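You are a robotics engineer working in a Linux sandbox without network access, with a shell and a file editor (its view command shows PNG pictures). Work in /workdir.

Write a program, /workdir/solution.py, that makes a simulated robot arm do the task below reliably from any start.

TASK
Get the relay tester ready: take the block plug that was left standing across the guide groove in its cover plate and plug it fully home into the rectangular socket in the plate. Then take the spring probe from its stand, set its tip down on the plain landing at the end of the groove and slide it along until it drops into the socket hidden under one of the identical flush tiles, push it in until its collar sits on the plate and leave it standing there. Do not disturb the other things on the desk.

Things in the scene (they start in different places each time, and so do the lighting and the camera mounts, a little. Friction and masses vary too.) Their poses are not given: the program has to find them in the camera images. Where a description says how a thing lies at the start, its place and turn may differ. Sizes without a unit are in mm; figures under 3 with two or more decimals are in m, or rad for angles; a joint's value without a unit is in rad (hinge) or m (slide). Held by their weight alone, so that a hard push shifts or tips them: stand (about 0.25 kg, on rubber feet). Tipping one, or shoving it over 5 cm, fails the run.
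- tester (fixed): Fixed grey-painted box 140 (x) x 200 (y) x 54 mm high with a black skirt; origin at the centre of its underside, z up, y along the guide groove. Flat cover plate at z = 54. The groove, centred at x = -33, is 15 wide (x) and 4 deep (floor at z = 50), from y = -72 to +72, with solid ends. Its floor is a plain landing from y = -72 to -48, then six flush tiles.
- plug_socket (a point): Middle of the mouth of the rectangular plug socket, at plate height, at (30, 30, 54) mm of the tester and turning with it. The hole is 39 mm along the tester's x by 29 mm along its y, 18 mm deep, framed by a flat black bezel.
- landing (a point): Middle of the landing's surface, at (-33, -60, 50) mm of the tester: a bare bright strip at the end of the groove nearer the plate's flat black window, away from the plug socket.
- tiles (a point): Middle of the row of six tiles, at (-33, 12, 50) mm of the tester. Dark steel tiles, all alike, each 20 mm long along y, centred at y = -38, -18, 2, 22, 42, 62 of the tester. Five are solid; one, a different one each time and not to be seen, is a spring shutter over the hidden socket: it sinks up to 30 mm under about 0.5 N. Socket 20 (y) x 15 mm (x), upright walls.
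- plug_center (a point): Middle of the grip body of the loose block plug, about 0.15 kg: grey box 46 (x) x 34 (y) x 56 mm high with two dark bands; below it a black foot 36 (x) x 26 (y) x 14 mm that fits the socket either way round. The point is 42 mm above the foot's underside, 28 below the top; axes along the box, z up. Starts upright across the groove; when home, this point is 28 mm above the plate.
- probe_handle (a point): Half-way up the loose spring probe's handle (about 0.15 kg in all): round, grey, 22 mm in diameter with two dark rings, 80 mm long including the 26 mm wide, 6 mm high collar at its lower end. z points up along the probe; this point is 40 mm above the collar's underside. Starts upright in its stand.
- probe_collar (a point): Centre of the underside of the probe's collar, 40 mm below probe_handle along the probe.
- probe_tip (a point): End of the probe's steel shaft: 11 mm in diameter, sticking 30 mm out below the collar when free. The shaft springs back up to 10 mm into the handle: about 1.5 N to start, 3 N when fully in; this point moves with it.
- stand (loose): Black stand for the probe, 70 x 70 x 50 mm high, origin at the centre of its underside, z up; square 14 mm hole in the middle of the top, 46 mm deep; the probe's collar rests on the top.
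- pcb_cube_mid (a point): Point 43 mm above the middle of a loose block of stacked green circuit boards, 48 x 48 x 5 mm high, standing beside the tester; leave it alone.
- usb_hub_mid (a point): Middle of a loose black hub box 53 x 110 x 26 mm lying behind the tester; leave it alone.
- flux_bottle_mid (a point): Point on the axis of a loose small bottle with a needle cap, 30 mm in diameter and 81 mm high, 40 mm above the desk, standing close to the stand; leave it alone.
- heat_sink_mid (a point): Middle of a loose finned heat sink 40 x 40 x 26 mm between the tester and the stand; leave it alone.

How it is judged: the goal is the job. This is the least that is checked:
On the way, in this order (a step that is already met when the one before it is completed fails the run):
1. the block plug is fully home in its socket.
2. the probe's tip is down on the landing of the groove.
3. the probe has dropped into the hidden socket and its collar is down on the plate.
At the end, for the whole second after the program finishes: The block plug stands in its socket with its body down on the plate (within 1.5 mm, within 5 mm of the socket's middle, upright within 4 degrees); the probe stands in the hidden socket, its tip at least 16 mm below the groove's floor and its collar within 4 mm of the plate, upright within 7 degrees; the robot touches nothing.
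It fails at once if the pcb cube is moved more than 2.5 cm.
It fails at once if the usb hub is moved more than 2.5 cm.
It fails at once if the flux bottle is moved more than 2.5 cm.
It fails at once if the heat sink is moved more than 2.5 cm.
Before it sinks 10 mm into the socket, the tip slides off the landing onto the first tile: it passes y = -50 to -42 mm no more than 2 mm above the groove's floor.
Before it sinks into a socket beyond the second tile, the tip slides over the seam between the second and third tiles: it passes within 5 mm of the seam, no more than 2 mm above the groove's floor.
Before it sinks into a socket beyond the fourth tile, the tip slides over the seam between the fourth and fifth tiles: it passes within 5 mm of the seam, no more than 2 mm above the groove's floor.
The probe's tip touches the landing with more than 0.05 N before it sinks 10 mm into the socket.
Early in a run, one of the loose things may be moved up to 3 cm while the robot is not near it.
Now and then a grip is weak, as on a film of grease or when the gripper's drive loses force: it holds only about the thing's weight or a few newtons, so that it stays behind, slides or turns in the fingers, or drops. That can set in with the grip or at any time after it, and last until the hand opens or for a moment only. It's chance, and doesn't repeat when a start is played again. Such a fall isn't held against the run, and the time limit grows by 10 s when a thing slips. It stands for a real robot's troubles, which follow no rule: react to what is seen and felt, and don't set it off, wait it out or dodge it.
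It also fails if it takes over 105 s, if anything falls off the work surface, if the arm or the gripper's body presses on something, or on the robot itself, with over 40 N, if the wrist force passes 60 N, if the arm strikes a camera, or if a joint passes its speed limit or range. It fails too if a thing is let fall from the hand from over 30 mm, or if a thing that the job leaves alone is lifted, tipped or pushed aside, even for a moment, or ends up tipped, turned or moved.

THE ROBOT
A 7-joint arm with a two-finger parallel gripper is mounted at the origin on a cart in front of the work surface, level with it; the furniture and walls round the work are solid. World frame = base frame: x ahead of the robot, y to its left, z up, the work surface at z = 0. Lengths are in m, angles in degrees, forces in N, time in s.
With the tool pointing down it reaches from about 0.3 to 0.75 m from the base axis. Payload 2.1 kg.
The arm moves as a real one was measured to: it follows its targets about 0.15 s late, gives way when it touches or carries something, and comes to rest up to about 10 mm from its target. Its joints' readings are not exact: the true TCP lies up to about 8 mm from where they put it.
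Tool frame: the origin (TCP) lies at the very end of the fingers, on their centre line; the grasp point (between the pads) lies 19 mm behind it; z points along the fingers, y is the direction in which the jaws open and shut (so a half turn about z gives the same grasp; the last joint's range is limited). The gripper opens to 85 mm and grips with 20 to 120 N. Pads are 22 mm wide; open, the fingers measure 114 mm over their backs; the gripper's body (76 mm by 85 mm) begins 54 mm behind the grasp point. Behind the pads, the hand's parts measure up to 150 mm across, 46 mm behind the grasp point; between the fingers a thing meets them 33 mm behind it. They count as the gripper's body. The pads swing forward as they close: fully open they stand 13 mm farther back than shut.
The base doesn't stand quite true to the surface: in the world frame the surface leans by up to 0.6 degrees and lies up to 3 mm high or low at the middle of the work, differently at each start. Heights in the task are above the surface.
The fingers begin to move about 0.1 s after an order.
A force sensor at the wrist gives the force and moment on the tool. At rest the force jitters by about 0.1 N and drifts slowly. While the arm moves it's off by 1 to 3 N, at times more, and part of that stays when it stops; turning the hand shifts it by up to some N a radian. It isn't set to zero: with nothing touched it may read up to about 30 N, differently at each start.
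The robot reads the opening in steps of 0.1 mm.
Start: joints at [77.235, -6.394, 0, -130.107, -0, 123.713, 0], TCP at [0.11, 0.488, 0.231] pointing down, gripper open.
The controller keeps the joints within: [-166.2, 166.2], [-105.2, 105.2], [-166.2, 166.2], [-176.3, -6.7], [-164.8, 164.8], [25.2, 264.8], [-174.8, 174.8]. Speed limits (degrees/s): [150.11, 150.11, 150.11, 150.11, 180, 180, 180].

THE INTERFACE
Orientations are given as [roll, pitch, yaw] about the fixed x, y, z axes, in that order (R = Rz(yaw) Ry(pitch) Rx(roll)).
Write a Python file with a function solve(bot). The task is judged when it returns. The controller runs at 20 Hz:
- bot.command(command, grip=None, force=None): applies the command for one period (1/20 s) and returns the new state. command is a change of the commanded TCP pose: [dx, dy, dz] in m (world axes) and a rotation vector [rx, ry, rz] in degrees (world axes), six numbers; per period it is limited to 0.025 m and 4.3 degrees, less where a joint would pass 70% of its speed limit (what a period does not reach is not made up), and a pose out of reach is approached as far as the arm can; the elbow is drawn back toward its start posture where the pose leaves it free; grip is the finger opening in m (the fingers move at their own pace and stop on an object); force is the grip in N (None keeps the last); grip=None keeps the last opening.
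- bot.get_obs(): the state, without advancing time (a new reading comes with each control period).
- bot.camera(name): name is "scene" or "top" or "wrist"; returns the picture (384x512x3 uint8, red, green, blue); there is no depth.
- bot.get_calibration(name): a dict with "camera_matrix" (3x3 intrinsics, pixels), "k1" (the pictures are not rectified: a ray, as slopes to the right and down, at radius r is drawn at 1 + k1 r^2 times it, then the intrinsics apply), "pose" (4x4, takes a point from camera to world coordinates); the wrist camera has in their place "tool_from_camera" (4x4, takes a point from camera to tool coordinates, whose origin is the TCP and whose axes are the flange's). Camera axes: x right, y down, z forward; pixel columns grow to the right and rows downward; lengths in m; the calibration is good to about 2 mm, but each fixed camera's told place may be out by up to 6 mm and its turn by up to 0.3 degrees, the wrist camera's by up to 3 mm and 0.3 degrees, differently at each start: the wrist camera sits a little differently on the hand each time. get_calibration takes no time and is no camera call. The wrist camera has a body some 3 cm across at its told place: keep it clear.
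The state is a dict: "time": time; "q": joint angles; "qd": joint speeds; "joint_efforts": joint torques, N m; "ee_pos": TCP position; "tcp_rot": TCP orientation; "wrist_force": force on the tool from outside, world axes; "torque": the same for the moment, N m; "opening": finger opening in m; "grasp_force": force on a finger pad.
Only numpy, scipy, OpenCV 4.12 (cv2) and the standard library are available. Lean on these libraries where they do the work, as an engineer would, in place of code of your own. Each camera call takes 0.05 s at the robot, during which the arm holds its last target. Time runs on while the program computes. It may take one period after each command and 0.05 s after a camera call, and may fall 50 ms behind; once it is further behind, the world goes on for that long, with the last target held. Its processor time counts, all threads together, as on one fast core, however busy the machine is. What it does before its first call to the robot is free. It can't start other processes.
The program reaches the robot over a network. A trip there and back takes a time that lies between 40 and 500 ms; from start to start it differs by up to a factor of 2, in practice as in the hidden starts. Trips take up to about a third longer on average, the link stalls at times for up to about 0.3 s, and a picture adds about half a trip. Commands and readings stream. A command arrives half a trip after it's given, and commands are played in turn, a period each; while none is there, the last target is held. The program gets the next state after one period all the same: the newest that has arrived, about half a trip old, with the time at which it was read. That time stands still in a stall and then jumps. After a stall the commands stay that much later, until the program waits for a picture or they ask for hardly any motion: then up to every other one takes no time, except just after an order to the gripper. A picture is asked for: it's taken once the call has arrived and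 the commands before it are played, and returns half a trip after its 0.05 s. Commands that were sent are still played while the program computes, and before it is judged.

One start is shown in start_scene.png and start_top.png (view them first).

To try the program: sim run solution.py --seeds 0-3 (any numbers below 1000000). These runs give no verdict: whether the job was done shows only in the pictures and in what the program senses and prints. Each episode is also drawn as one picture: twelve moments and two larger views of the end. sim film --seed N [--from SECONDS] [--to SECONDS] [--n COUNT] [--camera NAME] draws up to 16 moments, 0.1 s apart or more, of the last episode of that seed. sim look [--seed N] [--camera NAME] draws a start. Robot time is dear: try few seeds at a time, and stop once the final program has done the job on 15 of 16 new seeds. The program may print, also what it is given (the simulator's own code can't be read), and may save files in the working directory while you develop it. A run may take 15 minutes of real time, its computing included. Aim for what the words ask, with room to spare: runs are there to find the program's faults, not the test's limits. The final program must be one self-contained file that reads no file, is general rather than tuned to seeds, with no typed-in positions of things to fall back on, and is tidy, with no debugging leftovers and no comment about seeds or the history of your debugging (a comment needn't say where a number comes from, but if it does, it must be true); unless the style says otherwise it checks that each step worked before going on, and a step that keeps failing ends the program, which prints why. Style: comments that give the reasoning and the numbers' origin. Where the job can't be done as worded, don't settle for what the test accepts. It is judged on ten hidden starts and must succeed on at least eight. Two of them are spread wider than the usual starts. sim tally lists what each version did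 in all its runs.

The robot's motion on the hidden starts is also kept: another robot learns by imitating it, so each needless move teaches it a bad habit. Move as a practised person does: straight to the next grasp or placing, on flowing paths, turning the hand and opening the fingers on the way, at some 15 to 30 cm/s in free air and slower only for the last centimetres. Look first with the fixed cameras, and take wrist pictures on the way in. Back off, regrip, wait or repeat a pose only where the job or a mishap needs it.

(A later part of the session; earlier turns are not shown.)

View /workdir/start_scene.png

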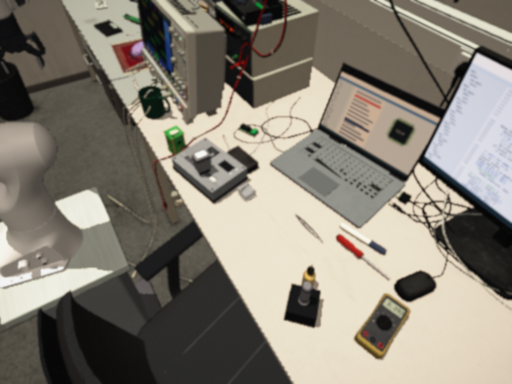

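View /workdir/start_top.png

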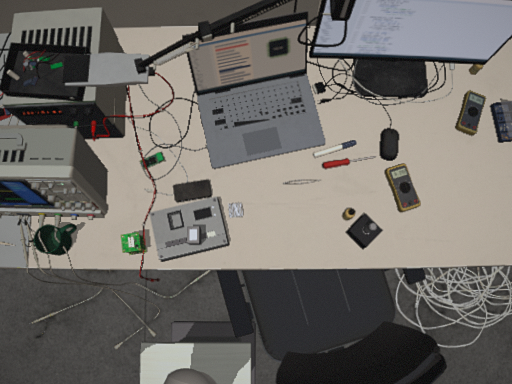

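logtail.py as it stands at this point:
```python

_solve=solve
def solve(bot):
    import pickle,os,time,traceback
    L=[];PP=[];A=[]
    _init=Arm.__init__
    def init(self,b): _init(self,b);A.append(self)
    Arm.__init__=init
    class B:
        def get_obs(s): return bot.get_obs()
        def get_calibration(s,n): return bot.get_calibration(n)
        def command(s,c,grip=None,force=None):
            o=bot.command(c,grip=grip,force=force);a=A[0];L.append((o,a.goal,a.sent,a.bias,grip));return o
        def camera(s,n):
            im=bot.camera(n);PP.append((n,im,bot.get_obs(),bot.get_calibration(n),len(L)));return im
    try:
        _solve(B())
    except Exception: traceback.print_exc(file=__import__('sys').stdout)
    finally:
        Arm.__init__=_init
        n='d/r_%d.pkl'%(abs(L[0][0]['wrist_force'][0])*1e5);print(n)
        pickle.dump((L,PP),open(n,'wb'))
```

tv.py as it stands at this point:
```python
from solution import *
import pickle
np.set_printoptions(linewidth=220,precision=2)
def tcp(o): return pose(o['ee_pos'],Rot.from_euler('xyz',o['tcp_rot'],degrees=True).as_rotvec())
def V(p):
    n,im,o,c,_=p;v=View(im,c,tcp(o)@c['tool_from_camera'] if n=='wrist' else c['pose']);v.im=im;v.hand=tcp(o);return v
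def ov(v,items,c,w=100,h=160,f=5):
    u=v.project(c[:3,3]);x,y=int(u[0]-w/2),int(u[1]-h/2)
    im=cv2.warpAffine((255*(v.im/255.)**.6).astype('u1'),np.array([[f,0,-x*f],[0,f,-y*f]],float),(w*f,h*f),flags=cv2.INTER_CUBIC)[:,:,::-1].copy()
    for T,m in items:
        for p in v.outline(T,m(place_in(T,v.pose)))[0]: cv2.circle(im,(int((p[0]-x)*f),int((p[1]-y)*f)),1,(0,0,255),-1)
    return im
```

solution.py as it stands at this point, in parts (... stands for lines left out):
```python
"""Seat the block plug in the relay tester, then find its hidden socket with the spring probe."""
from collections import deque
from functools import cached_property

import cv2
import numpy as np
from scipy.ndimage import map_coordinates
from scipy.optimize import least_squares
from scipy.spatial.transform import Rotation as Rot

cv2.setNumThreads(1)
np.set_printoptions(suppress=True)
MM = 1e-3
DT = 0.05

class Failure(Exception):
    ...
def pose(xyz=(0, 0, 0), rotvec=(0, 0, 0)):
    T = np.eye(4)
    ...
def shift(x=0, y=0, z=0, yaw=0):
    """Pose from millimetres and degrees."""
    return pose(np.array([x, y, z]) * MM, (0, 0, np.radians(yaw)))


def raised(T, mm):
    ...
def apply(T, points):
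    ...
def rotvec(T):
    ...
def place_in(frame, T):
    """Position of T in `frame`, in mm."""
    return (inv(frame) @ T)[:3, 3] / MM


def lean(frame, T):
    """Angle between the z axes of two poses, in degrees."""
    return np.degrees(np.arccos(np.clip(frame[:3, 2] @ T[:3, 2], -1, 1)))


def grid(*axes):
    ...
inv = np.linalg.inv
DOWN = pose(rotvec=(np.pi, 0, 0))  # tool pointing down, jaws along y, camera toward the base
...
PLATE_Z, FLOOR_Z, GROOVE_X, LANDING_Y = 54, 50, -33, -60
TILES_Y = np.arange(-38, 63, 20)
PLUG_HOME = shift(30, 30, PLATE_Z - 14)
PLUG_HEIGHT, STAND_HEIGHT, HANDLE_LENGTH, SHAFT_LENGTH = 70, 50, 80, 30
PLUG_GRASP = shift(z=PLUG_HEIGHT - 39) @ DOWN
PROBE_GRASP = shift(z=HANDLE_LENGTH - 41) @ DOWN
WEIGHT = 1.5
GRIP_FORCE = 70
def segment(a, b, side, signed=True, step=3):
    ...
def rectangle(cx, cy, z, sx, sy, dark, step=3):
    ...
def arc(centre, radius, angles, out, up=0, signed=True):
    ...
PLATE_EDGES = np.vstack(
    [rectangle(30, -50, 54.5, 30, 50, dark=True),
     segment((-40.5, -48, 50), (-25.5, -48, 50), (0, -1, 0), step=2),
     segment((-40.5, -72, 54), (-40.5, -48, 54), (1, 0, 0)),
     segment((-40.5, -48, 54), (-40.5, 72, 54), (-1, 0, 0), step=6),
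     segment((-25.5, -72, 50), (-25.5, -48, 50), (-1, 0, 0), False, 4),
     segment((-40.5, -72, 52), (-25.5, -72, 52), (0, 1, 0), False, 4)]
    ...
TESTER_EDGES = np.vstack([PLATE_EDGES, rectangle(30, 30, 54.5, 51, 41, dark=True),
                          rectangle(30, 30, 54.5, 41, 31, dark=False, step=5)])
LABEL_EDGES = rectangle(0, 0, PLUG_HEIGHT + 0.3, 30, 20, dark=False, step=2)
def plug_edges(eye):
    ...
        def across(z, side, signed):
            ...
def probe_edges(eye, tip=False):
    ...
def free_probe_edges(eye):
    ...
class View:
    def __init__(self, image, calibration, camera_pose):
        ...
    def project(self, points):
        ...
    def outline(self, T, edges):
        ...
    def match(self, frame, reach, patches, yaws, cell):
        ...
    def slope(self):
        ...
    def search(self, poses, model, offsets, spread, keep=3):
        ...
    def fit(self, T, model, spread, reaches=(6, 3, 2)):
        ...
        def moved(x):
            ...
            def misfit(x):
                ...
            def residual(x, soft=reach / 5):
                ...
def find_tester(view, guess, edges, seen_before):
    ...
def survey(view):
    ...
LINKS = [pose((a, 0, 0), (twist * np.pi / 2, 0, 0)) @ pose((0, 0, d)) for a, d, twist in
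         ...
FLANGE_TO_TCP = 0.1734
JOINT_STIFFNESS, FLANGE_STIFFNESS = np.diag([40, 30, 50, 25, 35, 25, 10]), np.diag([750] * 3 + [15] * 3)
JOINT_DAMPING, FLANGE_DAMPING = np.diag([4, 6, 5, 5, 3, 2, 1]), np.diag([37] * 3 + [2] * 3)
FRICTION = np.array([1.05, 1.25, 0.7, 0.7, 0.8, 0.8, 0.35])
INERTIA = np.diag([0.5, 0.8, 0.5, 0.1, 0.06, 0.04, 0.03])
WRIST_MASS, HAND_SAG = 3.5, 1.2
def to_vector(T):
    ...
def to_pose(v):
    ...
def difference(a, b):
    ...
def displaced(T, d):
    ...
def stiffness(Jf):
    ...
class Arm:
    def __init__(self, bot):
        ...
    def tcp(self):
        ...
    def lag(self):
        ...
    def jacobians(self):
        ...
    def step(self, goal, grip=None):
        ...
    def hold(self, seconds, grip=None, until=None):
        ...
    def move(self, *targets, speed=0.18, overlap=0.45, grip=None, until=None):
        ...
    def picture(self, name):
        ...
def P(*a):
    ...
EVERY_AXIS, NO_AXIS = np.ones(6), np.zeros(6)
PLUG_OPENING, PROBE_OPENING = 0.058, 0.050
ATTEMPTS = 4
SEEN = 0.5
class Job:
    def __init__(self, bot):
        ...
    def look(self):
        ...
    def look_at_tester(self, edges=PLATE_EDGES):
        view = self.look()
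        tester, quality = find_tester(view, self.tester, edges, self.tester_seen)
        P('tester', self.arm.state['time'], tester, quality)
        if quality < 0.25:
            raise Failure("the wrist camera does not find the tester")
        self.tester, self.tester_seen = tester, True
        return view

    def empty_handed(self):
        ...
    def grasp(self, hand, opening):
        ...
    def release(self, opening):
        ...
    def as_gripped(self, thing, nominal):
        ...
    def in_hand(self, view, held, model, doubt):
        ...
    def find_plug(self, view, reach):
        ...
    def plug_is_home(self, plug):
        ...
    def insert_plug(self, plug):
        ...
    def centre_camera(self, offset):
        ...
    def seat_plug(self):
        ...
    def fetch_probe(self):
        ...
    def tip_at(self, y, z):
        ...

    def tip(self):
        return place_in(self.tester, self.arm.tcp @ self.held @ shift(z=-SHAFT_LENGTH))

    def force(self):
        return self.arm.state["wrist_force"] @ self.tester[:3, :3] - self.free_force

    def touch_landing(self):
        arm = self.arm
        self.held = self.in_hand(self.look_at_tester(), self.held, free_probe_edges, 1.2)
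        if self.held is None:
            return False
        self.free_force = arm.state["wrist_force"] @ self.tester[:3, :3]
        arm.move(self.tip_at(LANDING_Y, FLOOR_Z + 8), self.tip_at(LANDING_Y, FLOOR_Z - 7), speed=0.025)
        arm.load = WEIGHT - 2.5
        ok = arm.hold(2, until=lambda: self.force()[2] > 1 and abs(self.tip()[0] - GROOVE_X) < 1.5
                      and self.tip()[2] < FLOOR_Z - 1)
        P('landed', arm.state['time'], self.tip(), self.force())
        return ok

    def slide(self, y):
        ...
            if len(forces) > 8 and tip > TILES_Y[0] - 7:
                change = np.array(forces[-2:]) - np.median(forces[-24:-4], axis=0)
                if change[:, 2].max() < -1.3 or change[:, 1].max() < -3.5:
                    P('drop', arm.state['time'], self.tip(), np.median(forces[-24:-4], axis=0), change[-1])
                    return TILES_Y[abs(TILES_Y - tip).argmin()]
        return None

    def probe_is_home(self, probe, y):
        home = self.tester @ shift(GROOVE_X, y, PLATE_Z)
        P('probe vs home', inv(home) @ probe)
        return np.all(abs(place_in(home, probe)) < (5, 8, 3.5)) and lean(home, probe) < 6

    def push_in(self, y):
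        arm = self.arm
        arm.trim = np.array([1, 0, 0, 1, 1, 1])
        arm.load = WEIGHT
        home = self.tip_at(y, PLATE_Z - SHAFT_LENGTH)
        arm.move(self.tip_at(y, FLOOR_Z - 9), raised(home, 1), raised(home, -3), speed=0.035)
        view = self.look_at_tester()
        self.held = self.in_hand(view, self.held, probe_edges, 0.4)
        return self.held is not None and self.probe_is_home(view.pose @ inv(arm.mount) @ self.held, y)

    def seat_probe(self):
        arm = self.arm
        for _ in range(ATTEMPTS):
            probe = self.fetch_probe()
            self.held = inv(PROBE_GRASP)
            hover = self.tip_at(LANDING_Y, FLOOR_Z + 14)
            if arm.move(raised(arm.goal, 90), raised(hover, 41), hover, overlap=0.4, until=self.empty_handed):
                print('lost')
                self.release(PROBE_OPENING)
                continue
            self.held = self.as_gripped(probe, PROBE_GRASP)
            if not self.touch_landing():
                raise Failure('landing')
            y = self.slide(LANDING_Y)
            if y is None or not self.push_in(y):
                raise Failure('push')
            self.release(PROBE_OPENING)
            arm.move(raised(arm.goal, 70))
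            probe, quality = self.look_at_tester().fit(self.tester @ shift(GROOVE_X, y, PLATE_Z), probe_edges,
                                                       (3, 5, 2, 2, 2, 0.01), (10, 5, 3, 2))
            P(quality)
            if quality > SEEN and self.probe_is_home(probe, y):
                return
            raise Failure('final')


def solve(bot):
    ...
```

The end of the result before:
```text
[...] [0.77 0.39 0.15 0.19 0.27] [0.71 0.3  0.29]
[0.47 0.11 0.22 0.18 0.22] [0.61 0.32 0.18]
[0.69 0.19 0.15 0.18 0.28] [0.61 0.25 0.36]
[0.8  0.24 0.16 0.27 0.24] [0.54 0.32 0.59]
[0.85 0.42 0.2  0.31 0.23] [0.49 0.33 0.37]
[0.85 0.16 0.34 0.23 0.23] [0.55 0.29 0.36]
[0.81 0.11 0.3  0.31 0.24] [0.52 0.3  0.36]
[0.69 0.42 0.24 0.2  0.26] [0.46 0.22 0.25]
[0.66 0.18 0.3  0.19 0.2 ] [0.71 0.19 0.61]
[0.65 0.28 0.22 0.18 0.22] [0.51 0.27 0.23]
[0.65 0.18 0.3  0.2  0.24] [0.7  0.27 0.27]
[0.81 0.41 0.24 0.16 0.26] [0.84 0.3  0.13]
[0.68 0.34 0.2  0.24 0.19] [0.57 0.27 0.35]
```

```bash
cd /workdir; cp solution.py v1.py; cat > solution.py <<'E'
"""Seat the block plug in the relay tester, then find its hidden socket with the spring probe.

The top camera says roughly where things are. Every fine move is then planned from one wrist
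picture, in which edge models of the target and of the held thing are fitted together, so that
the errors of the joint readings and of the camera mount cancel. The hidden socket is found by feel.

Poses are 4x4 matrices in metres. Sizes of things are in millimetres and come from the task
description, except where a comment says that they were measured.
"""
from collections import deque
from functools import cached_property

import cv2
import numpy as np
from numpy.linalg import inv, norm
from scipy.ndimage import map_coordinates
from scipy.optimize import least_squares
from scipy.spatial.transform import Rotation

cv2.setNumThreads(1)  # all threads are charged as one core, so more would gain nothing
MM = 1e-3
DT = 0.05  # control period, s


class Failure(Exception):
    """The job cannot go on; the message says why."""


# ------------------------------------------------------------------------------------ poses

def pose(xyz=(0, 0, 0), rotvec=(0, 0, 0)):
    T = np.eye(4)
    T[:3, :3] = Rotation.from_rotvec(rotvec).as_matrix()
    T[:3, 3] = xyz
    return T


def shift(x=0, y=0, z=0, yaw=0):
    """Pose from millimetres and degrees."""
    return pose(np.array([x, y, z]) * MM, (0, 0, np.radians(yaw)))


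def raised(T, mm):
    return shift(z=mm) @ T


def turned_about(z, rotvec):
    """A rotation about the point z mm up the local z axis."""
    return shift(z=z) @ pose(rotvec=rotvec) @ shift(z=-z)


def apply(T, points):
    return points @ T[:3, :3].T + T[:3, 3]


def difference(a, b):
    """Translation and rotation vector, in world axes, that take pose b to pose a."""
    return np.r_[a[:3, 3] - b[:3, 3], Rotation.from_matrix(a[:3, :3] @ b[:3, :3].T).as_rotvec()]


def displaced(T, change):
    """The inverse of difference()."""
    moved = pose(rotvec=change[3:]) @ T
    moved[:3, 3] = T[:3, 3] + change[:3]
    return moved


def place_in(frame, T):
    """Position of T in `frame`, in mm."""
    return (inv(frame) @ T)[:3, 3] / MM


def lean(a, b):
    """Angle between the z axes of two poses, in degrees."""
    return np.degrees(np.arccos(np.clip(a[:3, 2] @ b[:3, 2], -1, 1)))


def span(reach, step):
    return np.arange(-reach, reach + step / 2, step)


def grid(*axes):
    return np.stack(np.meshgrid(*axes, indexing="ij"), -1).reshape(-1, len(axes))


# ------------------------------------------------------------------------------------ the things
# Origins: the underside of the tester, of the plug's foot, of the probe's collar; the stand's top.

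PLATE_Z, FLOOR_Z, GROOVE_X, LANDING_Y = 54, 50, -33, -60
TILES_Y = np.arange(-38, 63, 20)
PLUG_HEIGHT, FOOT_HEIGHT, STAND_HEIGHT, HANDLE_LENGTH, SHAFT_LENGTH = 70, 14, 50, 80, 30
PLUG_HOME = shift(30, 30, PLATE_Z - FOOT_HEIGHT)
WEIGHT = 1.5  # N: plug and probe are both about 0.15 kg

# Tool pointing down, jaws along y, camera on the side of the base. The fingertips go some 40 mm
# down each thing: the whole pad bears on it, and its top stays over 10 mm short of the palm.
DOWN = pose(rotvec=(np.pi, 0, 0))
PLUG_GRASP = shift(z=PLUG_HEIGHT - 39) @ DOWN
PROBE_GRASP = shift(z=HANDLE_LENGTH - 41) @ DOWN
PAD_Z = -19  # middle of the pads in the tool frame

# An edge model has one row per sample: point, tangent, direction of the brighter side, and
# whether that side is sure (an outline can be lighter or darker than what lies behind it).
# A model is a function of `eye`, the camera's place in the thing's frame, as outlines depend on it.
UP = np.array([0, 0, 1])
SIDES = np.array([[1, 0, 0], [0, 1, 0], [-1, 0, 0], [0, -1, 0]])


def segment(a, b, bright, sure=True, step=3):
    a, b = np.array(a, float), np.array(b, float)
    length = norm(b - a)
    tangent = (b - a) / length
    stations = np.linspace(1.5, length - 1.5, max(3, int(length / step)))  # corners are blurred
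    return np.array([[*((a + s * tangent) * MM), *tangent, *bright, sure] for s in stations])


def box_side(centre, size, side, bright, sure=True, step=3):
    """One side of a level rectangle."""
    along, half = np.cross(UP, side), np.array([*size, 0]) / 2
    return segment(centre + (side - along) * half, centre + (side + along) * half, bright, sure, step)


def rectangle(centre, size, dark, step=3):
    return np.vstack([box_side(centre, size, side, side if dark else -side, step=step) for side in SIDES])


def arc(centre, radius, angles, outward, upward=0, sure=True):
    """Part of a level circle; `outward` and `upward` point to its brighter side."""
    c, s, zero = np.cos(angles), np.sin(angles), np.zeros(len(angles))
    points = (np.c_[radius * c, radius * s, zero] + centre) * MM
    return np.c_[points, -s, c, zero, outward * c, outward * s, zero + upward, zero + sure]


# Window, screws, bezel, label, bands, rings and roundings were measured in wrist pictures.
PLATE = np.vstack([
    rectangle((30, -50, 54.5), (30, 50), dark=True),                        # window
    segment((-40.5, -48, 50), (-25.5, -48, 50), (0, -1, 0), step=2),        # landing
    segment((-40.5, -72, 52), (-25.5, -72, 52), (0, 1, 0), False, 4),
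    segment((-25.5, -72, 50), (-25.5, -48, 50), (-1, 0, 0), False, 4),
    segment((-40.5, -72, 54), (-40.5, -48, 54), (1, 0, 0)),
    segment((-40.5, -48, 54), (-40.5, 72, 54), (-1, 0, 0), step=6),         # groove's near rim
    *[box_side((0, 0, 54), (140, 200), side, side, False, 9) for side in SIDES],
    *[arc((x, y, 55), 4, np.arange(8) * np.pi / 4, 1) for x in (-62, 62) for y in (-92, 92)]])  # screws
BEZEL = np.vstack([rectangle((30, 30, 54.5), (51, 41), dark=True),
                   rectangle((30, 30, 54.5), (41, 31), dark=False, step=5)])
LABEL = rectangle((0, 0, PLUG_HEIGHT + 0.3), (30, 20), dark=False, step=2)


def plug_edges(eye):
    parts = [LABEL]
    for side in SIDES:
        size = np.where(side[:2], (46, 34), (38, 26))  # stop short of the rounded corners
        clearance = eye @ side - abs(side[:2] @ size) / 2
        if clearance > 20:  # a face in view: both rims of the bands, and the body against the black foot
            parts += [box_side(z * UP, size, side, sign * UP, step=4) for z, sign in ((63.2, 1), (56.8, -1), (16.8, 1))]
        elif clearance < 0:  # a face turned away: its top is part of the outline
            parts.append(box_side(68 * UP, size, side, side, False, 4))
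    return np.vstack(parts)


def stand_edges(eye):
    """The black stand's outline on the desk: foot of the faces in view, top of the others."""
    return np.vstack([box_side((0, 0, 3 - STAND_HEIGHT if eye @ side > 35 else 0), (70, 70), side, side)
                      for side in SIDES])


def probe_edges(eye):
    toward, distance = np.arctan2(eye[1], eye[0]), max(norm(eye[:2]), 12)
    fan = np.linspace(-1, 1, 11)
    # The top is rounded by 5.4 mm, so its outline moves over the shoulder with the line of sight.
    slant = np.arctan2(distance * np.cos(fan) + 11, eye[2] - HANDLE_LENGTH)
    shoulder = np.outer(HANDLE_LENGTH - 5.4 + 5.4 * np.sin(slant), UP)
    parts = [arc(shoulder, 5.5 + 5.4 * np.cos(slant), toward + np.pi + fan, 1, sure=False),
             arc((0, 0, 0), 12.7, toward + fan, 1, sure=False)]  # collar
    parts += [arc((z + 1.85 * sign) * UP, 10.9, toward + fan[1:-1], 0, sign)
              for z in (19.4, 65.7) for sign in (-1, 1)]  # both rims of both rings
    for angle in toward + np.array([-1, 1]) * np.arccos(11 / distance):  # flanks
        side = np.array([np.cos(angle), np.sin(angle), 0])
        parts.append(segment(10.9 * side + 20 * UP, 10.9 * side + 72 * UP, side, False, 6))
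    return np.vstack(parts)


def hanging_probe_edges(eye):
    """The probe with its tip in sight."""
    angles = np.arctan2(eye[1], eye[0]) + np.linspace(-0.65, 0.65, 9)
    return np.vstack([probe_edges(eye), arc((0.5 - SHAFT_LENGTH) * UP, 5.4, angles, 1, sure=False)])


# ------------------------------------------------------------------------------------ vision

def best(*fits):
    """Of several (pose, quality) pairs, the one with the highest quality."""
    return max(fits, key=lambda fit: fit[1])


class View:
    """One picture and the pose of the camera that took it."""

    def __init__(self, image, calibration, camera_pose):
        self.K, self.k1 = calibration["camera_matrix"], calibration["k1"]
        self.pose = camera_pose
        self.grey = cv2.GaussianBlur(image.astype(np.float32).mean(2), (0, 0), 0.7)
        self.log = np.log(self.grey + 10)  # contrasts are then alike in light and in shadow

    @cached_property
    def slope(self):
        """Image gradient, saturating so that a hard shadow counts no more than a faint true edge."""
        smooth = cv2.GaussianBlur(self.log, (0, 0), 1.2)
        slope = np.dstack([cv2.Sobel(smooth, -1, 1, 0), cv2.Sobel(smooth, -1, 0, 1)]) / 8
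        return slope / (norm(slope, axis=2, keepdims=True) + 0.03)

    def project(self, points):
        p = (points - self.pose[:3, 3]) @ self.pose[:3, :3]
        ray = p[..., :2] / p[..., 2:]
        ray = ray * (1 + self.k1 * (ray[..., :1] ** 2 + ray[..., 1:] ** 2))
        return ray * np.diag(self.K)[:2] + self.K[:2, 2]

    def outline(self, T, edges):
        """Pixels of the edge samples at pose T, and their normals toward the brighter side."""
        points = edges[:, :3]
        uv = self.project(apply(T, points))
        along, bright = (self.project(apply(T, points + 0.1 * MM * edges[:, k:k + 3])) - uv for k in (3, 6))
        normal = along[:, ::-1] * [1, -1] / norm(along, axis=1, keepdims=True)
        return uv, normal * np.sign((normal * bright).sum(1, keepdims=True))

    def match(self, frame, reach, size, patches, yaws, cell):
        """Find a flat pattern in the xy plane of `frame`; returns its pose and the correlation.

        The pattern is `size` mm large, painted with (x, y, width, length, log brightness) patches.
        """
        half = int(np.hypot(*size) / 2 / cell) + 1
        xs, ys = (span(int(r / cell) + half, 1) * cell for r in reach)
        uv = self.project(apply(frame, grid(xs, ys, [0]) * MM)).astype(np.float32).reshape(len(xs), len(ys), 2)
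        plan = cv2.remap(self.log, uv, None, cv2.INTER_LINEAR, borderMode=cv2.BORDER_REPLICATE)
        cells = grid(span(half, 1), span(half, 1), [0]).reshape(2 * half + 1, -1, 3) * cell
        found = []
        for yaw in yaws:
            local = (cells @ shift(yaw=yaw)[:3, :3])[..., :2]
            mask = (abs(local) < np.array(size) / 2).all(2).astype(np.float32)
            template = np.zeros_like(mask)
            for patch in np.array(patches):
                cover = np.clip((patch[2:4] / 2 - abs(local - patch[:2])) / cell + 0.5, 0, 1).prod(2)
                template += cover * (patch[4] - template)
            score = cv2.matchTemplate(plan, template, cv2.TM_CCOEFF_NORMED, mask=mask)
            score[~(abs(score) <= 1)] = -1  # undefined where the picture is blank
            i, j = np.unravel_index(score.argmax(), score.shape)
            found.append((frame @ shift(xs[i + half], ys[j + half], 0, yaw), score[i, j]))
        return best(*found)

    def search(self, poses, model, offsets, spread, keep=3):
        """Try every pose at every offset (mm, world axes), then fit the `keep` most promising."""
        found = []
        for T in poses:
            edges = model(place_in(T, self.pose))[::1 if len(offsets) < 1000 else 2]  # wide searches are thinned
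            normal = self.outline(T, edges)[1]
            uv = self.project(apply(T, edges[:, :3]) + offsets[:, None] * MM).astype(np.float32)
            across = (cv2.remap(self.slope, uv, None, cv2.INTER_LINEAR) * normal).sum(2)
            score = np.where(edges[:, 9], across, abs(across)).mean(1)
            for _ in range(keep):
                offset = offsets[score.argmax()]
                found.append((shift(*offset) @ T, score.max()))
                score[norm(offsets - offset, axis=1) < 3.5] = -1  # next, a different peak
        found.sort(key=lambda candidate: -candidate[1])
        return best(*[self.fit(T, model, spread) for T, _ in found[:keep]])

    def edge_points(self, uv, normal, sure, reach):
        """The strongest edge within `reach` pixels along each normal, and whether there is one."""
        s = span(reach + 1, 0.25)
        line = uv[:, None] + s[:, None] * normal[:, None]
        profile = map_coordinates(self.grey, [line[..., 1], line[..., 0]], order=1, mode="nearest")
        rise, s = profile[:, 4:] - profile[:, :-4], s[2:-2]  # grey levels per pixel
        rise = np.where(sure[:, None], rise, abs(rise))
        peak = rise.argmax(1)
        seen = (rise.max(1) > 2.5) & (peak > 0) & (peak < len(s) - 1)
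        seen &= ((uv > 1) & (uv < np.array(self.grey.shape[::-1]) - 2)).all(1)
        crest = np.clip(rise - 0.6 * rise.max(1, keepdims=True), 0, None) * (abs(s - s[peak, None]) < 1.3)
        return uv + normal * (crest @ s / (crest.sum(1) + 1e-9))[:, None], seen

    def fit(self, T, model, spread, reaches=(4, 2.5, 2)):
        """Refine pose T, which is trusted to `spread` (mm and degrees, in its own axes).

        Returns the pose and its quality: the share of samples that lie on an edge of the picture.
        In test pictures plug and probe mostly scored over 0.6, and clutter mostly under 0.4.
        """
        sigma = np.r_[np.array(spread[:3]) * MM, np.radians(spread[3:])]

        def moved(x):  # 54 mm up is the tester's plate, and about where the pads hold plug and probe
            return T @ pose(x[:3]) @ turned_about(54, x[3:])

        def misfit(x):
            return ((self.project(apply(moved(x), edges[:, :3])) - found) * normal).sum(1)[seen]

        def residual(x):  # Cauchy loss on the edges only: fingers and shadows give outliers
            error, soft = misfit(x), reach / 5
            return np.r_[np.sign(error) * soft * np.sqrt(np.log1p((error / soft) ** 2)), x / sigma]

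        x = np.zeros(6)
        for reach in reaches:
            edges = model(place_in(moved(x), self.pose))
            uv, normal = self.outline(moved(x), edges)
            found, seen = self.edge_points(uv, normal, edges[:, 9], reach)
            x = least_squares(residual, x, x_scale=sigma, max_nfev=8).x
        return moved(x), (abs(misfit(x)) < 0.8).sum() / len(edges)


def survey(view):
    """Rough poses of tester, plug and stand from the top camera, over the desk within reach."""
    middle, reach = (520, -100), (200, 520)
    plate = [(30, -50, 30, 50, -1.4), (30, 30, 51, 41, -1.2), (30, 30, 41, 31, -0.2),  # window, bezel, hole
             (GROOVE_X, 12, 15, 120, -0.5), (GROOVE_X, LANDING_Y, 15, 24, 0.4)]  # tiles, landing
    tester, _ = view.match(shift(*middle, PLATE_Z), reach, (136, 196), plate, span(60, 6), 4)
    tester, tester_score = view.match(tester, (8, 8), (136, 196), plate, span(5, 1), 2)
    plug, _ = view.match(tester @ shift(GROOVE_X, 0, PLUG_HEIGHT), (40, 90), (44, 32),
                         [(0, 0, 30, 20, 1)], span(48, 6), 2)  # its white label
    stand, stand_score = view.match(shift(*middle, STAND_HEIGHT), reach, (104, 104),
                                    [(0, 0, 74, 74, -1.5), (0, 0, 24, 24, -0.8)], range(0, 90, 10), 4)
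    if min(tester_score, stand_score) < 0.4:
        raise Failure("the top camera does not find the tester and the stand")
    return tester @ shift(z=-PLATE_Z), plug @ shift(z=-PLUG_HEIGHT), stand


def find_tester(view, guess, first):
    """The tester in a wrist picture. The first guess is the top camera's, out by up to 25 mm.

    Later guesses are within a few mm, but then the plug hides the bezel.
    """
    if first:
        return view.search([guess], lambda eye: np.vstack([PLATE, BEZEL]),
                           grid(span(27, 3), span(27, 3), span(14, 7)), (10, 10, 10, 1, 1, 5))
    return view.search([guess], lambda eye: PLATE, grid(span(7.5, 1.25), span(7.5, 1.25), span(2.5, 2.5)),
                       (3, 3, 3, 0.4, 0.4, 0.7), keep=2)


def find_plug(view, tester, guess):
    """The loose plug in a wrist picture, or None."""
    upright = (10, 10, 0.5, 0.2, 0.2, 20)
    # It may have been moved by 30 mm since the guess was made.
    found = view.search([guess @ shift(yaw=a) for a in span(45, 9)], plug_edges,
                        grid(span(40, 2), span(40, 2), [0]), upright)
    if found[1] < 0.7:  # after a slip: anywhere on the plate, or in the socket, perhaps leaning on its rim
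        on_plate = [tester @ shift(z=PLATE_Z, yaw=a) for a in range(-90, 90, 10)]
        leaning = [tester @ PLUG_HOME @ shift(z=7) @ turned_about(PLUG_HEIGHT, np.radians(tilt))
                   for tilt in grid(span(24, 8), span(24, 8), [0])]
        found = best(found, view.search(on_plate, plug_edges, grid(span(70, 2), span(100, 2), [0]), upright),
                     view.search(leaning, plug_edges, grid(span(36, 2), span(36, 2), span(7, 7)),
                                 (5, 5, 5, 5, 5, 10), keep=5))
    return found[0] if found[1] > 0.45 else None


def find_stand(view, guess):
    """The stand in a wrist picture; it too may have been moved by 30 mm."""
    return view.search([guess @ shift(yaw=a) for a in range(-45, 45, 6)], stand_edges,
                       grid(span(48, 2), span(48, 2), [0]), (10, 10, 2, 0.2, 0.2, 10))


def find_standing_probe(view, places):
    """The probe within 6 mm of one of `places`, or None.

    Grey on black can leave half of its edges unseen, hence the low bar and the narrow search.
    """
    probe, quality = view.search(places, probe_edges, grid(span(6, 1), span(6, 1), [0]), (3, 3, 1.5, 0.5, 0.5, 0.01))
    return probe if quality > 0.35 else None


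# ------------------------------------------------------------------------------------ the arm
# Link geometry is the Franka arm's (modified DH), checked against the reported TCP. The arm acts
# as springs and dampers at the joints and at the flange, with dry friction in the joints; the
# figures (SI units) are round values close to fits of its logged torques.

LINKS = [pose((a, 0, 0), (quarters * np.pi / 2, 0, 0)) @ pose((0, 0, d)) for a, d, quarters in
         [(0, 0.333, 0), (0, 0, -1), (0, 0.316, 1), (0.0825, 0, 1), (-0.0825, 0.384, -1), (0, 0, 1), (0.088, 0, 1)]]
FLANGE_TO_TCP = 0.1734
JOINT_STIFFNESS, FLANGE_STIFFNESS = np.diag([40, 30, 50, 25, 35, 25, 10]), np.diag([750] * 3 + [15] * 3)
JOINT_DAMPING, FLANGE_DAMPING = np.diag([4, 6, 5, 5, 3, 2, 1]), np.diag([37] * 3 + [2] * 3)
JOINT_INERTIA, FLANGE_MASS = np.diag([0.5, 0.8, 0.5, 0.1, 0.06, 0.04, 0.03]), 3.5
FRICTION = np.array([1.05, 1.25, 0.7, 0.7, 0.8, 0.8, 0.35])
HAND_SAG = 1.2  # the empty hand hangs as if it carried this many newtons
GRIP_FORCE = 70  # N: the probe stays rigid in the pads when its tip meets the socket's wall

# Axes along which the leftover tracking error is trimmed out: not those blocked by a contact.
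ALL_AXES, NO_AXES = np.ones(6), np.zeros(6)
NOT_Z, NOT_Y, NOT_YZ = np.array([[1, 1, 0, 1, 1, 1], [1, 0, 1, 1, 1, 1], [1, 0, 0, 1, 1, 1]])


def stiffness(flange_jacobian):
    return JOINT_STIFFNESS + flange_jacobian.T @ FLANGE_STIFFNESS @ flange_jacobian


class Arm:
    """Makes the soft, sticky arm follow a goal pose to a millimetre or two.

    Readings come up to half a second after the commands they answer, too late for tight
    feedback. So each command leads the goal by the spring stretch that the motion will need.
    """

    def __init__(self, bot):
        self.bot = bot
        self.state = bot.get_obs()
        self.wrist = bot.get_calibration("wrist")
        self.mount = self.wrist["tool_from_camera"].copy()
        self.goal = self.sent = self.gripped_at = self.tcp
        self.speed = np.zeros(7)  # planned joint speeds
        self.sliding = np.zeros(7)  # which way each joint's friction is loaded, -1 to 1
        self.load = 0.0  # N pulling the hand down
        self.bias, self.trim = np.zeros(6), ALL_AXES
        self.trip = 0.5  # s: the longest stated round trip, until pictures show it to be shorter
        self.history = deque([(self.goal, self.bias)] * 24, maxlen=24)

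    @property
    def tcp(self):
        return pose(self.state["ee_pos"], Rotation.from_euler("xyz", self.state["tcp_rot"], degrees=True).as_rotvec())

    def is_empty(self):
        """The fingers have closed far past the thinner of the two things (22 mm)."""
        return self.state["opening"] < 0.012

    def jacobians(self):
        """Jacobians of the TCP and of the flange."""
        T, axes, origins = np.eye(4), [], []
        for link, angle in zip(LINKS, np.radians(self.state["q"])):
            T = T @ link @ pose(rotvec=(0, 0, angle))
            axes.append(T[:3, 2])
            origins.append(T[:3, 3])
        tcp = self.state["ee_pos"]
        return [np.hstack([np.cross(axes, point - origins), axes]).T for point in (tcp, tcp - FLANGE_TO_TCP * axes[-1])]

    def lead(self, motion):
        """How far the target must be ahead of the arm for it to make `motion` in this period."""
        J, Jf = self.jacobians()
        dq = np.linalg.pinv(J) @ motion
        # The controller swings the elbow back by about 1% of joint 3 a period, which loads friction too.
        swivel = np.linalg.svd(J)[2][-1]
        drift = -0.02 * np.radians(self.state["q"][2]) * swivel[2] * swivel
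        self.sliding = np.clip(self.sliding + (dq + drift) / 0.001, -1, 1)  # turns over smoothly, in 2 mrad
        acceleration = np.clip((dq / DT - self.speed) / DT, -3, 3)  # no kick when a move is cut short
        self.speed = dq / DT
        torque = (FRICTION * self.sliding + J[2] * (HAND_SAG + self.load)
                  + (JOINT_DAMPING + Jf.T @ FLANGE_DAMPING @ Jf) @ self.speed
                  + (JOINT_INERTIA + FLANGE_MASS * Jf[:3].T @ Jf[:3]) @ acceleration)
        return J @ np.linalg.solve(stiffness(Jf), torque) - 0.04 * motion / DT  # 40 ms of lag is left in

    def update_bias(self):
        """In slow motion, learn the error that the model leaves.

        The reading is compared with the nearest goal of about a trip ago, so that jitter in the
        link is not taken for an error, and with the bias of that time, so that none is counted twice.
        """
        lag = int((self.trip + 0.15) / DT)
        goals = [goal for goal, _ in list(self.history)[-lag - 8:-lag + 3]]
        track = np.array(goals)[:, :3, 3]
        if norm(np.diff(track, axis=0), axis=1).max() < 0.05 * DT:
            nearest = goals[norm(track - self.state["ee_pos"], axis=1).argmin()]
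            wanted = self.history[-lag][1] + difference(nearest, self.tcp)
            limit = np.repeat([0.008, 0.03], 3)
            self.bias = np.clip(self.bias + 0.1 * self.trim * (wanted - self.bias), -limit, limit)

    def step(self, goal, grip=None):
        lead = self.lead(difference(goal, self.goal))
        self.update_bias()
        self.goal = goal
        self.history.append((goal, self.bias))
        change = difference(displaced(goal, lead + self.bias), self.sent)
        # Stay inside the controller's limits, since what it cuts off would be lost from self.sent.
        change /= max(1, norm(change[:3]) / 0.024, norm(change[3:]) / np.radians(4))
        self.sent = displaced(self.sent, change)
        self.state = self.bot.command(np.r_[change[:3], np.degrees(change[3:])], grip=grip, force=GRIP_FORCE)
        if self.state["opening"] > 0.04:  # the last such reading is where the fingers closed
            self.gripped_at = self.tcp

    def follow(self, goals, grip, until):
        """Step through the goals; True if `until` came true on the way."""
        for i, goal in enumerate(goals):
            self.step(goal, grip if i == 0 else None)
            if until and until():
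                return True
        return False

    def hold(self, seconds, grip=None, until=None):
        return self.follow([self.goal] * round(seconds / DT), grip, until)

    def move(self, *targets, speed=0.18, overlap=0.45, grip=None, until=None):
        """Minimum-jerk legs at a mean `speed`, overlapped in time so that corners are rounded."""
        points = np.array([difference(T, DOWN) for T in (self.goal, *targets)])
        legs = np.diff(points, axis=0)
        length, turn = norm(legs[:, :3], axis=1), norm(legs[:, 3:], axis=1)
        # Short legs are limited by acceleration (about 1 m/s^2), turns to a mean 0.8 rad/s.
        times = np.max([length / speed, 0.25 + 2.2 * np.sqrt(length), turn / 0.8], axis=0)
        starts = np.r_[0, np.cumsum(times[:-1] - overlap * np.minimum(times[:-1], times[1:]))]
        clock = np.arange(DT, starts[-1] + times[-1] + DT, DT)
        s = np.clip((clock[:, None] - starts) / times, 0, 1)
        path = points[0] + s ** 3 * (10 - 15 * s + 6 * s ** 2) @ legs
        return self.follow((displaced(DOWN, point) for point in path), grip, until)

    def picture(self, name):
        asked = self.state["time"]
        image = self.bot.camera(name)
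        self.state = self.bot.get_obs()
        self.trip = min(self.trip, max(self.state["time"] - asked - DT, 0.1))
        return image

    def look_from_top(self):
        calibration = self.bot.get_calibration("top")
        return View(self.picture("top"), calibration, calibration["pose"])

    def look(self):
        """A wrist picture. All commands are played by then, so planning restarts from the reading."""
        self.hold(0.1)
        image = self.picture("wrist")
        J, Jf = self.jacobians()
        spring = stiffness(Jf) @ np.linalg.pinv(J) @ (difference(self.sent, self.tcp) - self.bias)
        self.sliding = np.clip((spring - J[2] * (HAND_SAG + self.load)) / FRICTION, -1, 1)
        self.goal = self.tcp
        self.history.extend([(self.goal, self.bias)] * self.history.maxlen)
        exposed_at = displaced(self.tcp, -DT * J @ np.radians(self.state["qd"]))  # a period before the reading
        return View(image, self.wrist, exposed_at @ self.mount)


# ------------------------------------------------------------------------------------ the job

ATTEMPTS = 3
OPENING = 0.056  # m: 11 mm spare on each side of the plug, yet narrow enough for the things close by
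SLIDE_Z = FLOOR_Z - 7  # presses the shaft in by 7 of its 10 mm: the tip stays down and has room to drop
SLIDE_FORCE = 2.5  # N: the spring's force at that depth
SLIDE_SPEED = 28  # mm/s: in the half second until the drop is felt, the wall takes only a few newtons


class Job:
    def __init__(self, bot):
        self.arm = Arm(bot)
        self.tester, plug, stand = survey(self.arm.look_from_top())
        # Kept relative to the tester, so that each better fix on the tester carries over to them.
        self.plug_start, self.stand = inv(self.tester) @ plug, inv(self.tester) @ stand
        self.tester_seen = False
        self.held = None  # pose of the held thing in the tool frame

    def look_at_tester(self):
        """Fix the tester afresh: play in the joints moves it by a few mm between readings."""
        view = self.arm.look()
        tester, quality = find_tester(view, self.tester, first=not self.tester_seen)
        if quality > 0.25:  # the hand can hide over half of it
            self.tester, self.tester_seen = tester, True
        elif not self.tester_seen:
            raise Failure("the wrist camera does not find the tester")
        return view

    def grasp(self, hand):
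        arm = self.arm
        arm.move(hand @ shift(z=-45), hand, overlap=0.8, grip=OPENING)  # lined up before the fingers pass its top
        arm.trim = NO_AXES
        arm.hold(0.4, grip=0.0)
        arm.load, arm.trim = WEIGHT, ALL_AXES

    def release(self):
        self.arm.load, self.arm.trim = 0.0, ALL_AXES
        self.arm.hold(0.15, grip=OPENING)  # the fingers start 0.1 s after the order

    def note_grip(self, thing, grasp):
        """Predict self.held from where the fingers closed; the pads square up y, roll and yaw."""
        error = difference(inv(thing @ grasp) @ self.arm.gripped_at, np.eye(4))
        self.held = inv(grasp @ displaced(np.eye(4), error * [1, 0, 1, 0, 1, 0]))

    def see_held(self, view, model, doubt):
        """Correct self.held, which is trusted to `doubt` mm; returns the thing's pose, or None if unseen."""
        hand = view.pose @ inv(self.arm.mount)
        thing, quality = view.fit(hand @ self.held, model, (doubt, 2 * doubt, 1.5, 0.3, 0.4 * doubt, 1), (8, 4, 2))
        if quality < 0.6:  # it may have slid between the pads, or swung about the line through them
            swung = [hand @ turned_about(PAD_Z, (0, a, 0)) @ self.held for a in np.radians(span(30, 5))]
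            offsets = grid(span(12, 2), span(3, 1.5), np.arange(-14, 41, 2)) @ hand[:3, :3].T
            slipped, better = view.search(swung, model, offsets, (2, 2, 3, 0.3, 3, 1))
            if better > max(quality + 0.1, 0.5):
                print("The held thing has slipped in the fingers; going on from where it is now.")
                thing, quality = slipped, better
        if quality < 0.4:
            return None
        self.held = inv(hand) @ thing
        return thing

    # ---- the plug

    def plug_is_home(self, plug):
        """On the rim it would stand 14 mm higher, or lean."""
        home = self.tester @ PLUG_HOME
        return plug is not None and (abs(place_in(home, plug)) < (4, 4, 2.5)).all() and lean(home, plug) < 3.5

    def centre_camera(self):
        """The pads centre the plug, so any sideways offset seen in it is the camera mount's error."""
        offset = self.held[1, 3]
        self.arm.mount[1, 3] -= offset
        self.tester[:3, 3] -= offset * self.arm.goal[:3, 1]

    def insert_plug(self, plug):
        """Carry the gripped plug to its socket and press it in; True if it is seen to be home."""
        arm = self.arm
        # Its foot travels only 14 mm above the plate: from there it would land upright if it slipped.
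        lift = PLATE_Z + 14 - place_in(self.tester, plug)[2]
        hover = raised(self.tester @ PLUG_HOME @ PLUG_GRASP, FOOT_HEIGHT + 10)
        arm.move(raised(arm.goal, lift), raised(hover, 4), hover, overlap=0.6)
        view = self.look_at_tester()
        if arm.is_empty():
            return False
        self.note_grip(plug, PLUG_GRASP)
        self.see_held(view, plug_edges, 1.5)
        for _ in range(2):  # a miss leaves it on the rim, and the picture of that gives a better aim
            before = self.held
            home = self.tester @ PLUG_HOME @ inv(self.held)
            arm.trim = NOT_Z
            # The arm gives about 1 mm per newton, so aiming 3 mm too deep is a gentle press.
            arm.move(raised(home, FOOT_HEIGHT + 4), raised(home, 1), raised(home, -3), speed=0.025)
            plug = self.see_held(self.look_at_tester(), plug_edges, 0.7)
            if self.plug_is_home(plug):
                self.centre_camera()
                return True
            if plug is None or norm(place_in(before, self.held)) > 3:  # this grip is no good
                break
        return False

    def seat_plug(self):
        arm = self.arm
        arm.move(raised(self.tester @ self.plug_start @ PLUG_GRASP, 80))
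        view = self.look_at_tester()
        plug = find_plug(view, self.tester, self.tester @ self.plug_start)
        for _ in range(ATTEMPTS):
            if plug is None:
                raise Failure("the plug is not standing on the tester")
            self.grasp(plug @ PLUG_GRASP)
            seated = self.insert_plug(plug)
            self.release()
            if seated:
                return
            print("The plug is not seen to be home; looking for it.")
            between = self.tester @ shift(10, 20, PLATE_Z)  # both groove and socket are in view from here
            arm.move(arm.goal @ shift(z=-55), raised(between @ PLUG_GRASP, 90), grip=0.085)
            view = self.look_at_tester()
            plug = find_plug(view, self.tester, between)
            if self.plug_is_home(plug):
                return
        raise Failure(f"the plug did not go home in {ATTEMPTS} attempts")

    # ---- the probe

    def hand_for_tip(self, y, z):
        """Tool pose that puts the upright probe's tip, were its spring free, at (y, z) in the groove."""
        return self.tester @ shift(GROOVE_X, y, z + SHAFT_LENGTH) @ inv(self.held)

    def tip(self):
        """Where the free tip would be by the latest reading, in mm of the tester."""
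        return place_in(self.tester, self.arm.tcp @ self.held @ shift(z=-SHAFT_LENGTH))

    def force(self):
        return self.arm.state["wrist_force"] @ self.tester[:3, :3]

    def find_probe_in_stand(self):
        """Go above the stand; returns the probe's pose, turned like the tester as it is round."""
        arm = self.arm
        above = raised(self.tester @ pose(self.stand[:3, 3]) @ PROBE_GRASP, 75)
        climb = max(0, (above[2, 3] - arm.goal[2, 3]) / MM - 10)  # clear of the plug before going sideways
        arm.move(raised(arm.goal, climb), above, overlap=0.55)
        view = arm.look()
        stand, quality = find_stand(view, self.tester @ self.stand)
        if quality < 0.3:
            raise Failure("the wrist camera does not find the stand")
        self.stand = inv(self.tester) @ stand
        probe = find_standing_probe(view, [self.tester @ pose(self.stand[:3, 3])])
        if probe is None:
            raise Failure("the probe is not in its stand, and this program cannot pick up a fallen one")
        return probe

    def fetch_probe(self):
        """Bring the probe to just above the landing."""
        arm = self.arm
        for _ in range(ATTEMPTS):
            probe = self.find_probe_in_stand()
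            self.grasp(probe @ PROBE_GRASP)
            self.held = inv(PROBE_GRASP)
            hover = self.hand_for_tip(LANDING_Y, PLATE_Z + 10)
            # A lift of 90 mm takes the tip some 25 mm over the flux bottle, and out of the stand even
            # if the handle slides to the very end of the fingers.
            if not arm.move(raised(arm.goal, 90), raised(hover, 41), hover, overlap=0.4, until=arm.is_empty):
                self.note_grip(probe, PROBE_GRASP)
                return
            print("The probe has slipped out of the fingers; going back to the stand.")
            self.release()
        raise Failure(f"the probe slipped out of the fingers {ATTEMPTS} times")

    def touch_landing(self):
        """Set the tip down; True once it is felt to press, in line with the groove."""
        arm = self.arm
        view = self.look_at_tester()
        if arm.is_empty():
            raise Failure("the probe fell from the fingers, and this program cannot pick up a fallen one")
        self.see_held(view, hanging_probe_edges, 1.2)
        free, height = self.force()[2], self.tip()[2]
        resting = height < PLATE_Z + 1  # it has slid down on to the tester: lifting could lose it

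        def landed():  # the groove leaves 2 mm each side of the shaft; the spring starts at 1.5 N
            x, _, z = self.tip()
            return abs(x - GROOVE_X) < 1.5 and z < FLOOR_Z - 1 and (resting or self.force()[2] - free > 1)

        arm.move(self.hand_for_tip(LANDING_Y, np.clip(height, SLIDE_Z, PLATE_Z + 4)),
                 self.hand_for_tip(LANDING_Y, SLIDE_Z), speed=0.025)
        arm.load = WEIGHT - SLIDE_FORCE
        return arm.hold(2.5, until=landed)

    def slide_to_socket(self):
        """Slide along the groove; returns the y of the tile that gave way, or None.

        Over the shutter the upward force falls from 2.5 N to 0.5 N; 9 mm later the shaft meets the
        socket's far wall. Either sign will do, judged against the last second as the sensor drifts.
        """
        arm = self.arm
        arm.trim = NOT_Y
        forces = {}  # by the time of the reading, which repeats while the link stalls
        y, speed, end = LANDING_Y, 0, TILES_Y[-1] + 14
        while y < end + SLIDE_SPEED:  # a second longer than the goal moves, for the readings to catch up
            speed = min(speed + SLIDE_SPEED / 4, SLIDE_SPEED)
            y += speed * DT
            arm.step(self.hand_for_tip(min(y, end), SLIDE_Z))
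            forces[arm.state["time"]] = self.force()
            recent, tip_y = np.array(list(forces.values())[-24:]), self.tip()[1]
            if len(recent) > 8 and tip_y > TILES_Y[0] - 7:
                _, along, up = (recent[-2:] - np.median(recent[:-4], axis=0)).max(0)
                if up < -1.3 or along < -3.5:
                    return TILES_Y[abs(TILES_Y - tip_y).argmin()]
        return None

    def probe_is_home(self, probe, y):
        """On a solid tile the collar would stay at least 16 mm above the plate."""
        home = self.tester @ shift(GROOVE_X, y, PLATE_Z)
        return (abs(place_in(home, probe)) < (6, 8, 4)).all() and lean(home, probe) < 6

    def push_in(self, y):
        """Push the probe down at tile y; True if its collar is on the plate."""
        arm = self.arm
        arm.load, arm.trim = WEIGHT, NOT_YZ
        y_clear = y + 1.5  # 3 mm back from the far wall, which the hand has run up against
        home = self.hand_for_tip(y_clear, PLATE_Z - SHAFT_LENGTH)
        arm.move(self.hand_for_tip(y_clear, SLIDE_Z - 2), raised(home, 1), raised(home, -3), speed=0.035)
        self.see_held(self.look_at_tester(), probe_edges, 0.4)
        return self.probe_is_home(arm.tcp @ self.held, y)

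    def seat_probe(self):
        """Returns the y of the tile in whose socket the probe is left."""
        arm = self.arm
        for _ in range(ATTEMPTS):
            y = self.slide_to_socket() if self.touch_landing() else None
            if y is not None and self.push_in(y):
                self.release()
                return y
            print("The probe has not gone in; starting again from the landing.")
            arm.load, arm.trim = WEIGHT, ALL_AXES
            arm.move(self.hand_for_tip(min(self.tip()[1], TILES_Y[-1]), PLATE_Z + 10),
                     self.hand_for_tip(LANDING_Y, PLATE_Z + 10), overlap=0.2)
        raise Failure(f"the probe did not find the socket in {ATTEMPTS} attempts")

    def withdraw_and_check(self, y):
        self.arm.move(raised(self.arm.goal, 70))
        view = self.look_at_tester()
        probe = find_standing_probe(view, [self.tester @ shift(GROOVE_X, y, PLATE_Z)])
        if probe is None or not self.probe_is_home(probe, y):
            raise Failure("the probe is not seen standing in the socket after it was let go")


def solve(bot):
    try:
        job = Job(bot)
        job.seat_plug()
        job.fetch_probe()
        job.withdraw_and_check(job.seat_probe())
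        print("Done: the plug and the probe are both home.")
    except Failure as reason:
        print("Stopped:", reason)
E
cat > logtail.py <<'E'

np.set_printoptions(suppress=True,precision=1)
def show(T): return np.r_[T[:3,3]/MM,np.degrees(Rotation.from_matrix(T[:3,:3]).as_rotvec())].round(1)
FAULT=None
_solve=solve
def solve(bot):
    import pickle,traceback,sys
    L=[];PP=[];A=[]
    saved=[]
    def wrap(c,n,f):
        g=getattr(c,n);saved.append((c,n,g))
        def w(s,*a,**k):
            h=getattr(s,'held',None);r=g(s,*a,**k);f(s,r,h,*a);return r
        setattr(c,n,w)
    wrap(Arm,'__init__',lambda s,*a:A.append(s))
    wrap(Job,'see_held',lambda s,r,h,*a:print('%.1f'%s.arm.state['time'],'held',show(inv(h)@s.held),None if r is None else show(inv(s.tester)@r)))
    wrap(Job,'touch_landing',lambda s,r,*a:print('landed',r,s.tip()))
    wrap(Job,'slide_to_socket',lambda s,r,*a:print('tile',r,s.tip()))
    wrap(Job,'probe_is_home',lambda s,r,h,p,y:print('home',r,show(inv(s.tester)@p)))
    Q=[];wrap(View,'search',lambda s,r,*a:Q.append('%.2f'%r[1]))
    class B:
        def get_obs(s): return bot.get_obs()
        def get_calibration(s,n): return bot.get_calibration(n)
        def command(s,c,grip=None,force=None):
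            a=A[0]
            if FAULT: grip=FAULT(a,grip,L)
            o=bot.command(c,grip=grip,force=force);L.append((o,a.goal,a.sent,a.bias,grip));return o
        def camera(s,n):
            im=bot.camera(n);PP.append((n,im,bot.get_obs(),bot.get_calibration(n),len(L)));return im
    try: _solve(B())
    except Exception: traceback.print_exc(file=sys.stdout)
    finally:
        for c,n,g in saved: setattr(c,n,g)
        n='d/r_%d.pkl'%(abs(L[0][0]['wrist_force'][0])*1e5);print(n,*Q)
        pickle.dump((L,PP),open(n,'wb'))
E
sed -i 's/^import pickle/import pickle\nRot=Rotation/' tv.py; sed -i 's/^from solution import \*/from solution import *\nRot=Rotation\nto_vector=lambda T:difference(T,DOWN)/' lg.py
cat > t9.py <<'E'
from tv import *
import glob,time
rng=np.random.default_rng(0)
for f in sorted(glob.glob('d/r_*.pkl')):
    L,PP=pickle.load(open(f,'rb'));vs=[V(p) for p in PP]
    t=time.time();T0,pl,st=survey(vs[0]);t1=time.time()-t;T,q=find_tester(vs[1],T0,True)
    C=T@inv(T0);p=find_plug(vs[1],T,C@pl)
    bp=max(norm(place_in(p,find_plug(vs[1],T,shift(*rng.uniform(-25,25,2))@C@pl))) for i in range(3))
    v=min(vs[1:],key=lambda v:v.hand[1,3]);t=time.time();S,qs=find_stand(v,C@st);t2=time.time()-t
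    bs=max(norm(place_in(S,find_stand(v,shift(*rng.uniform(-25,25,2))@C@st@shift(yaw=rng.uniform(-20,20)))[0])) for i in range(3))
    pr=find_standing_probe(v,[T@pose((inv(T)@S)[:3,3])])
    print(f,'%.2f plug %.1f stand q%.2f %.1f'%(q,bp,qs,bs),place_in(C@st,S),place_in(T,pr)-place_in(T,S),'%.2f %.2f'%(t1,t2))
E
OMP_NUM_THREADS=1 python3 t9.py
for s in $(seq 100 139); do sim look --seed $s --camera top; done | tail -2; ls pics | grep look | wc -l
```

```text
d/r_10290.pkl 0.82 plug 0.0 stand q0.74 0.0 [ 1.12 -7.88  0.68] [ 3.27 -0.46 -0.12] 0.35 0.18
d/r_162204.pkl 0.86 plug 0.0 stand q0.78 0.0 [-10.28  -9.72  -2.2 ] [3.56 0.22 0.05] 0.32 0.19
d/r_172210.pkl 0.82 plug 0.0 stand q0.86 0.0 [  1.32 -12.35   4.68] [ 2.86  0.22 -0.79] 0.32 0.19
d/r_174050.pkl 0.81 plug 0.0 stand q0.77 0.0 [-7.93  1.12  4.26] [ 3.2   0.16 -0.8 ] 0.34 0.19
d/r_208920.pkl 0.81 plug 0.0 stand q0.89 0.0 [-3.6   0.4   5.59] [ 2.44  0.63 -0.86] 0.33 0.19
d/r_235549.pkl 0.72 plug 0.0 stand q0.87 0.0 [ 2.6  -7.44  3.73] [ 3.09  0.24 -0.96] 0.33 0.20
d/r_290856.pkl 0.72 plug 0.0 stand q0.84 0.0 [ 4.1  -9.59  3.17] [ 3.07  0.36 -1.37] 0.33 0.20
d/r_382013.pkl 0.79 plug 0.0 stand q0.79 0.1 [-0.59 -7.94  4.16] [ 3.01  0.65 -0.99] 0.34 0.20
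d/r_385765.pkl 0.82 plug 0.0 stand q0.72 0.0 [ -1.42 -10.9    5.07] [ 3.75  0.61 -0.77] 0.35 0.20
d/r_414634.pkl 0.76 plug 0.0 stand q0.74 0.0 [-7.12 -7.78  0.91] [3.53 0.33 0.02] 0.35 0.19
d/r_477294.pkl 0.83 plug 0.0 stand q0.89 0.0 [-9.13 -0.37  5.69] [ 3.1  -0.07 -0.56] 0.36 0.20
d/r_570266.pkl 0.77 plug 0.0 stand q0.76 0.0 [-3.73 -6.75 -0.64] [ 3.06  0.68 -0.05] 0.34 0.20
d/r_959453.pkl 0.79 plug 0.0 stand q0.83 0.0 [ -6.04 -11.29   2.94] [ 2.75  0.24 -1.  ] 0.34 0.21
picture: /workdir/pics/look_47.png
picture: /workdir/pics/look_48.png
48
```

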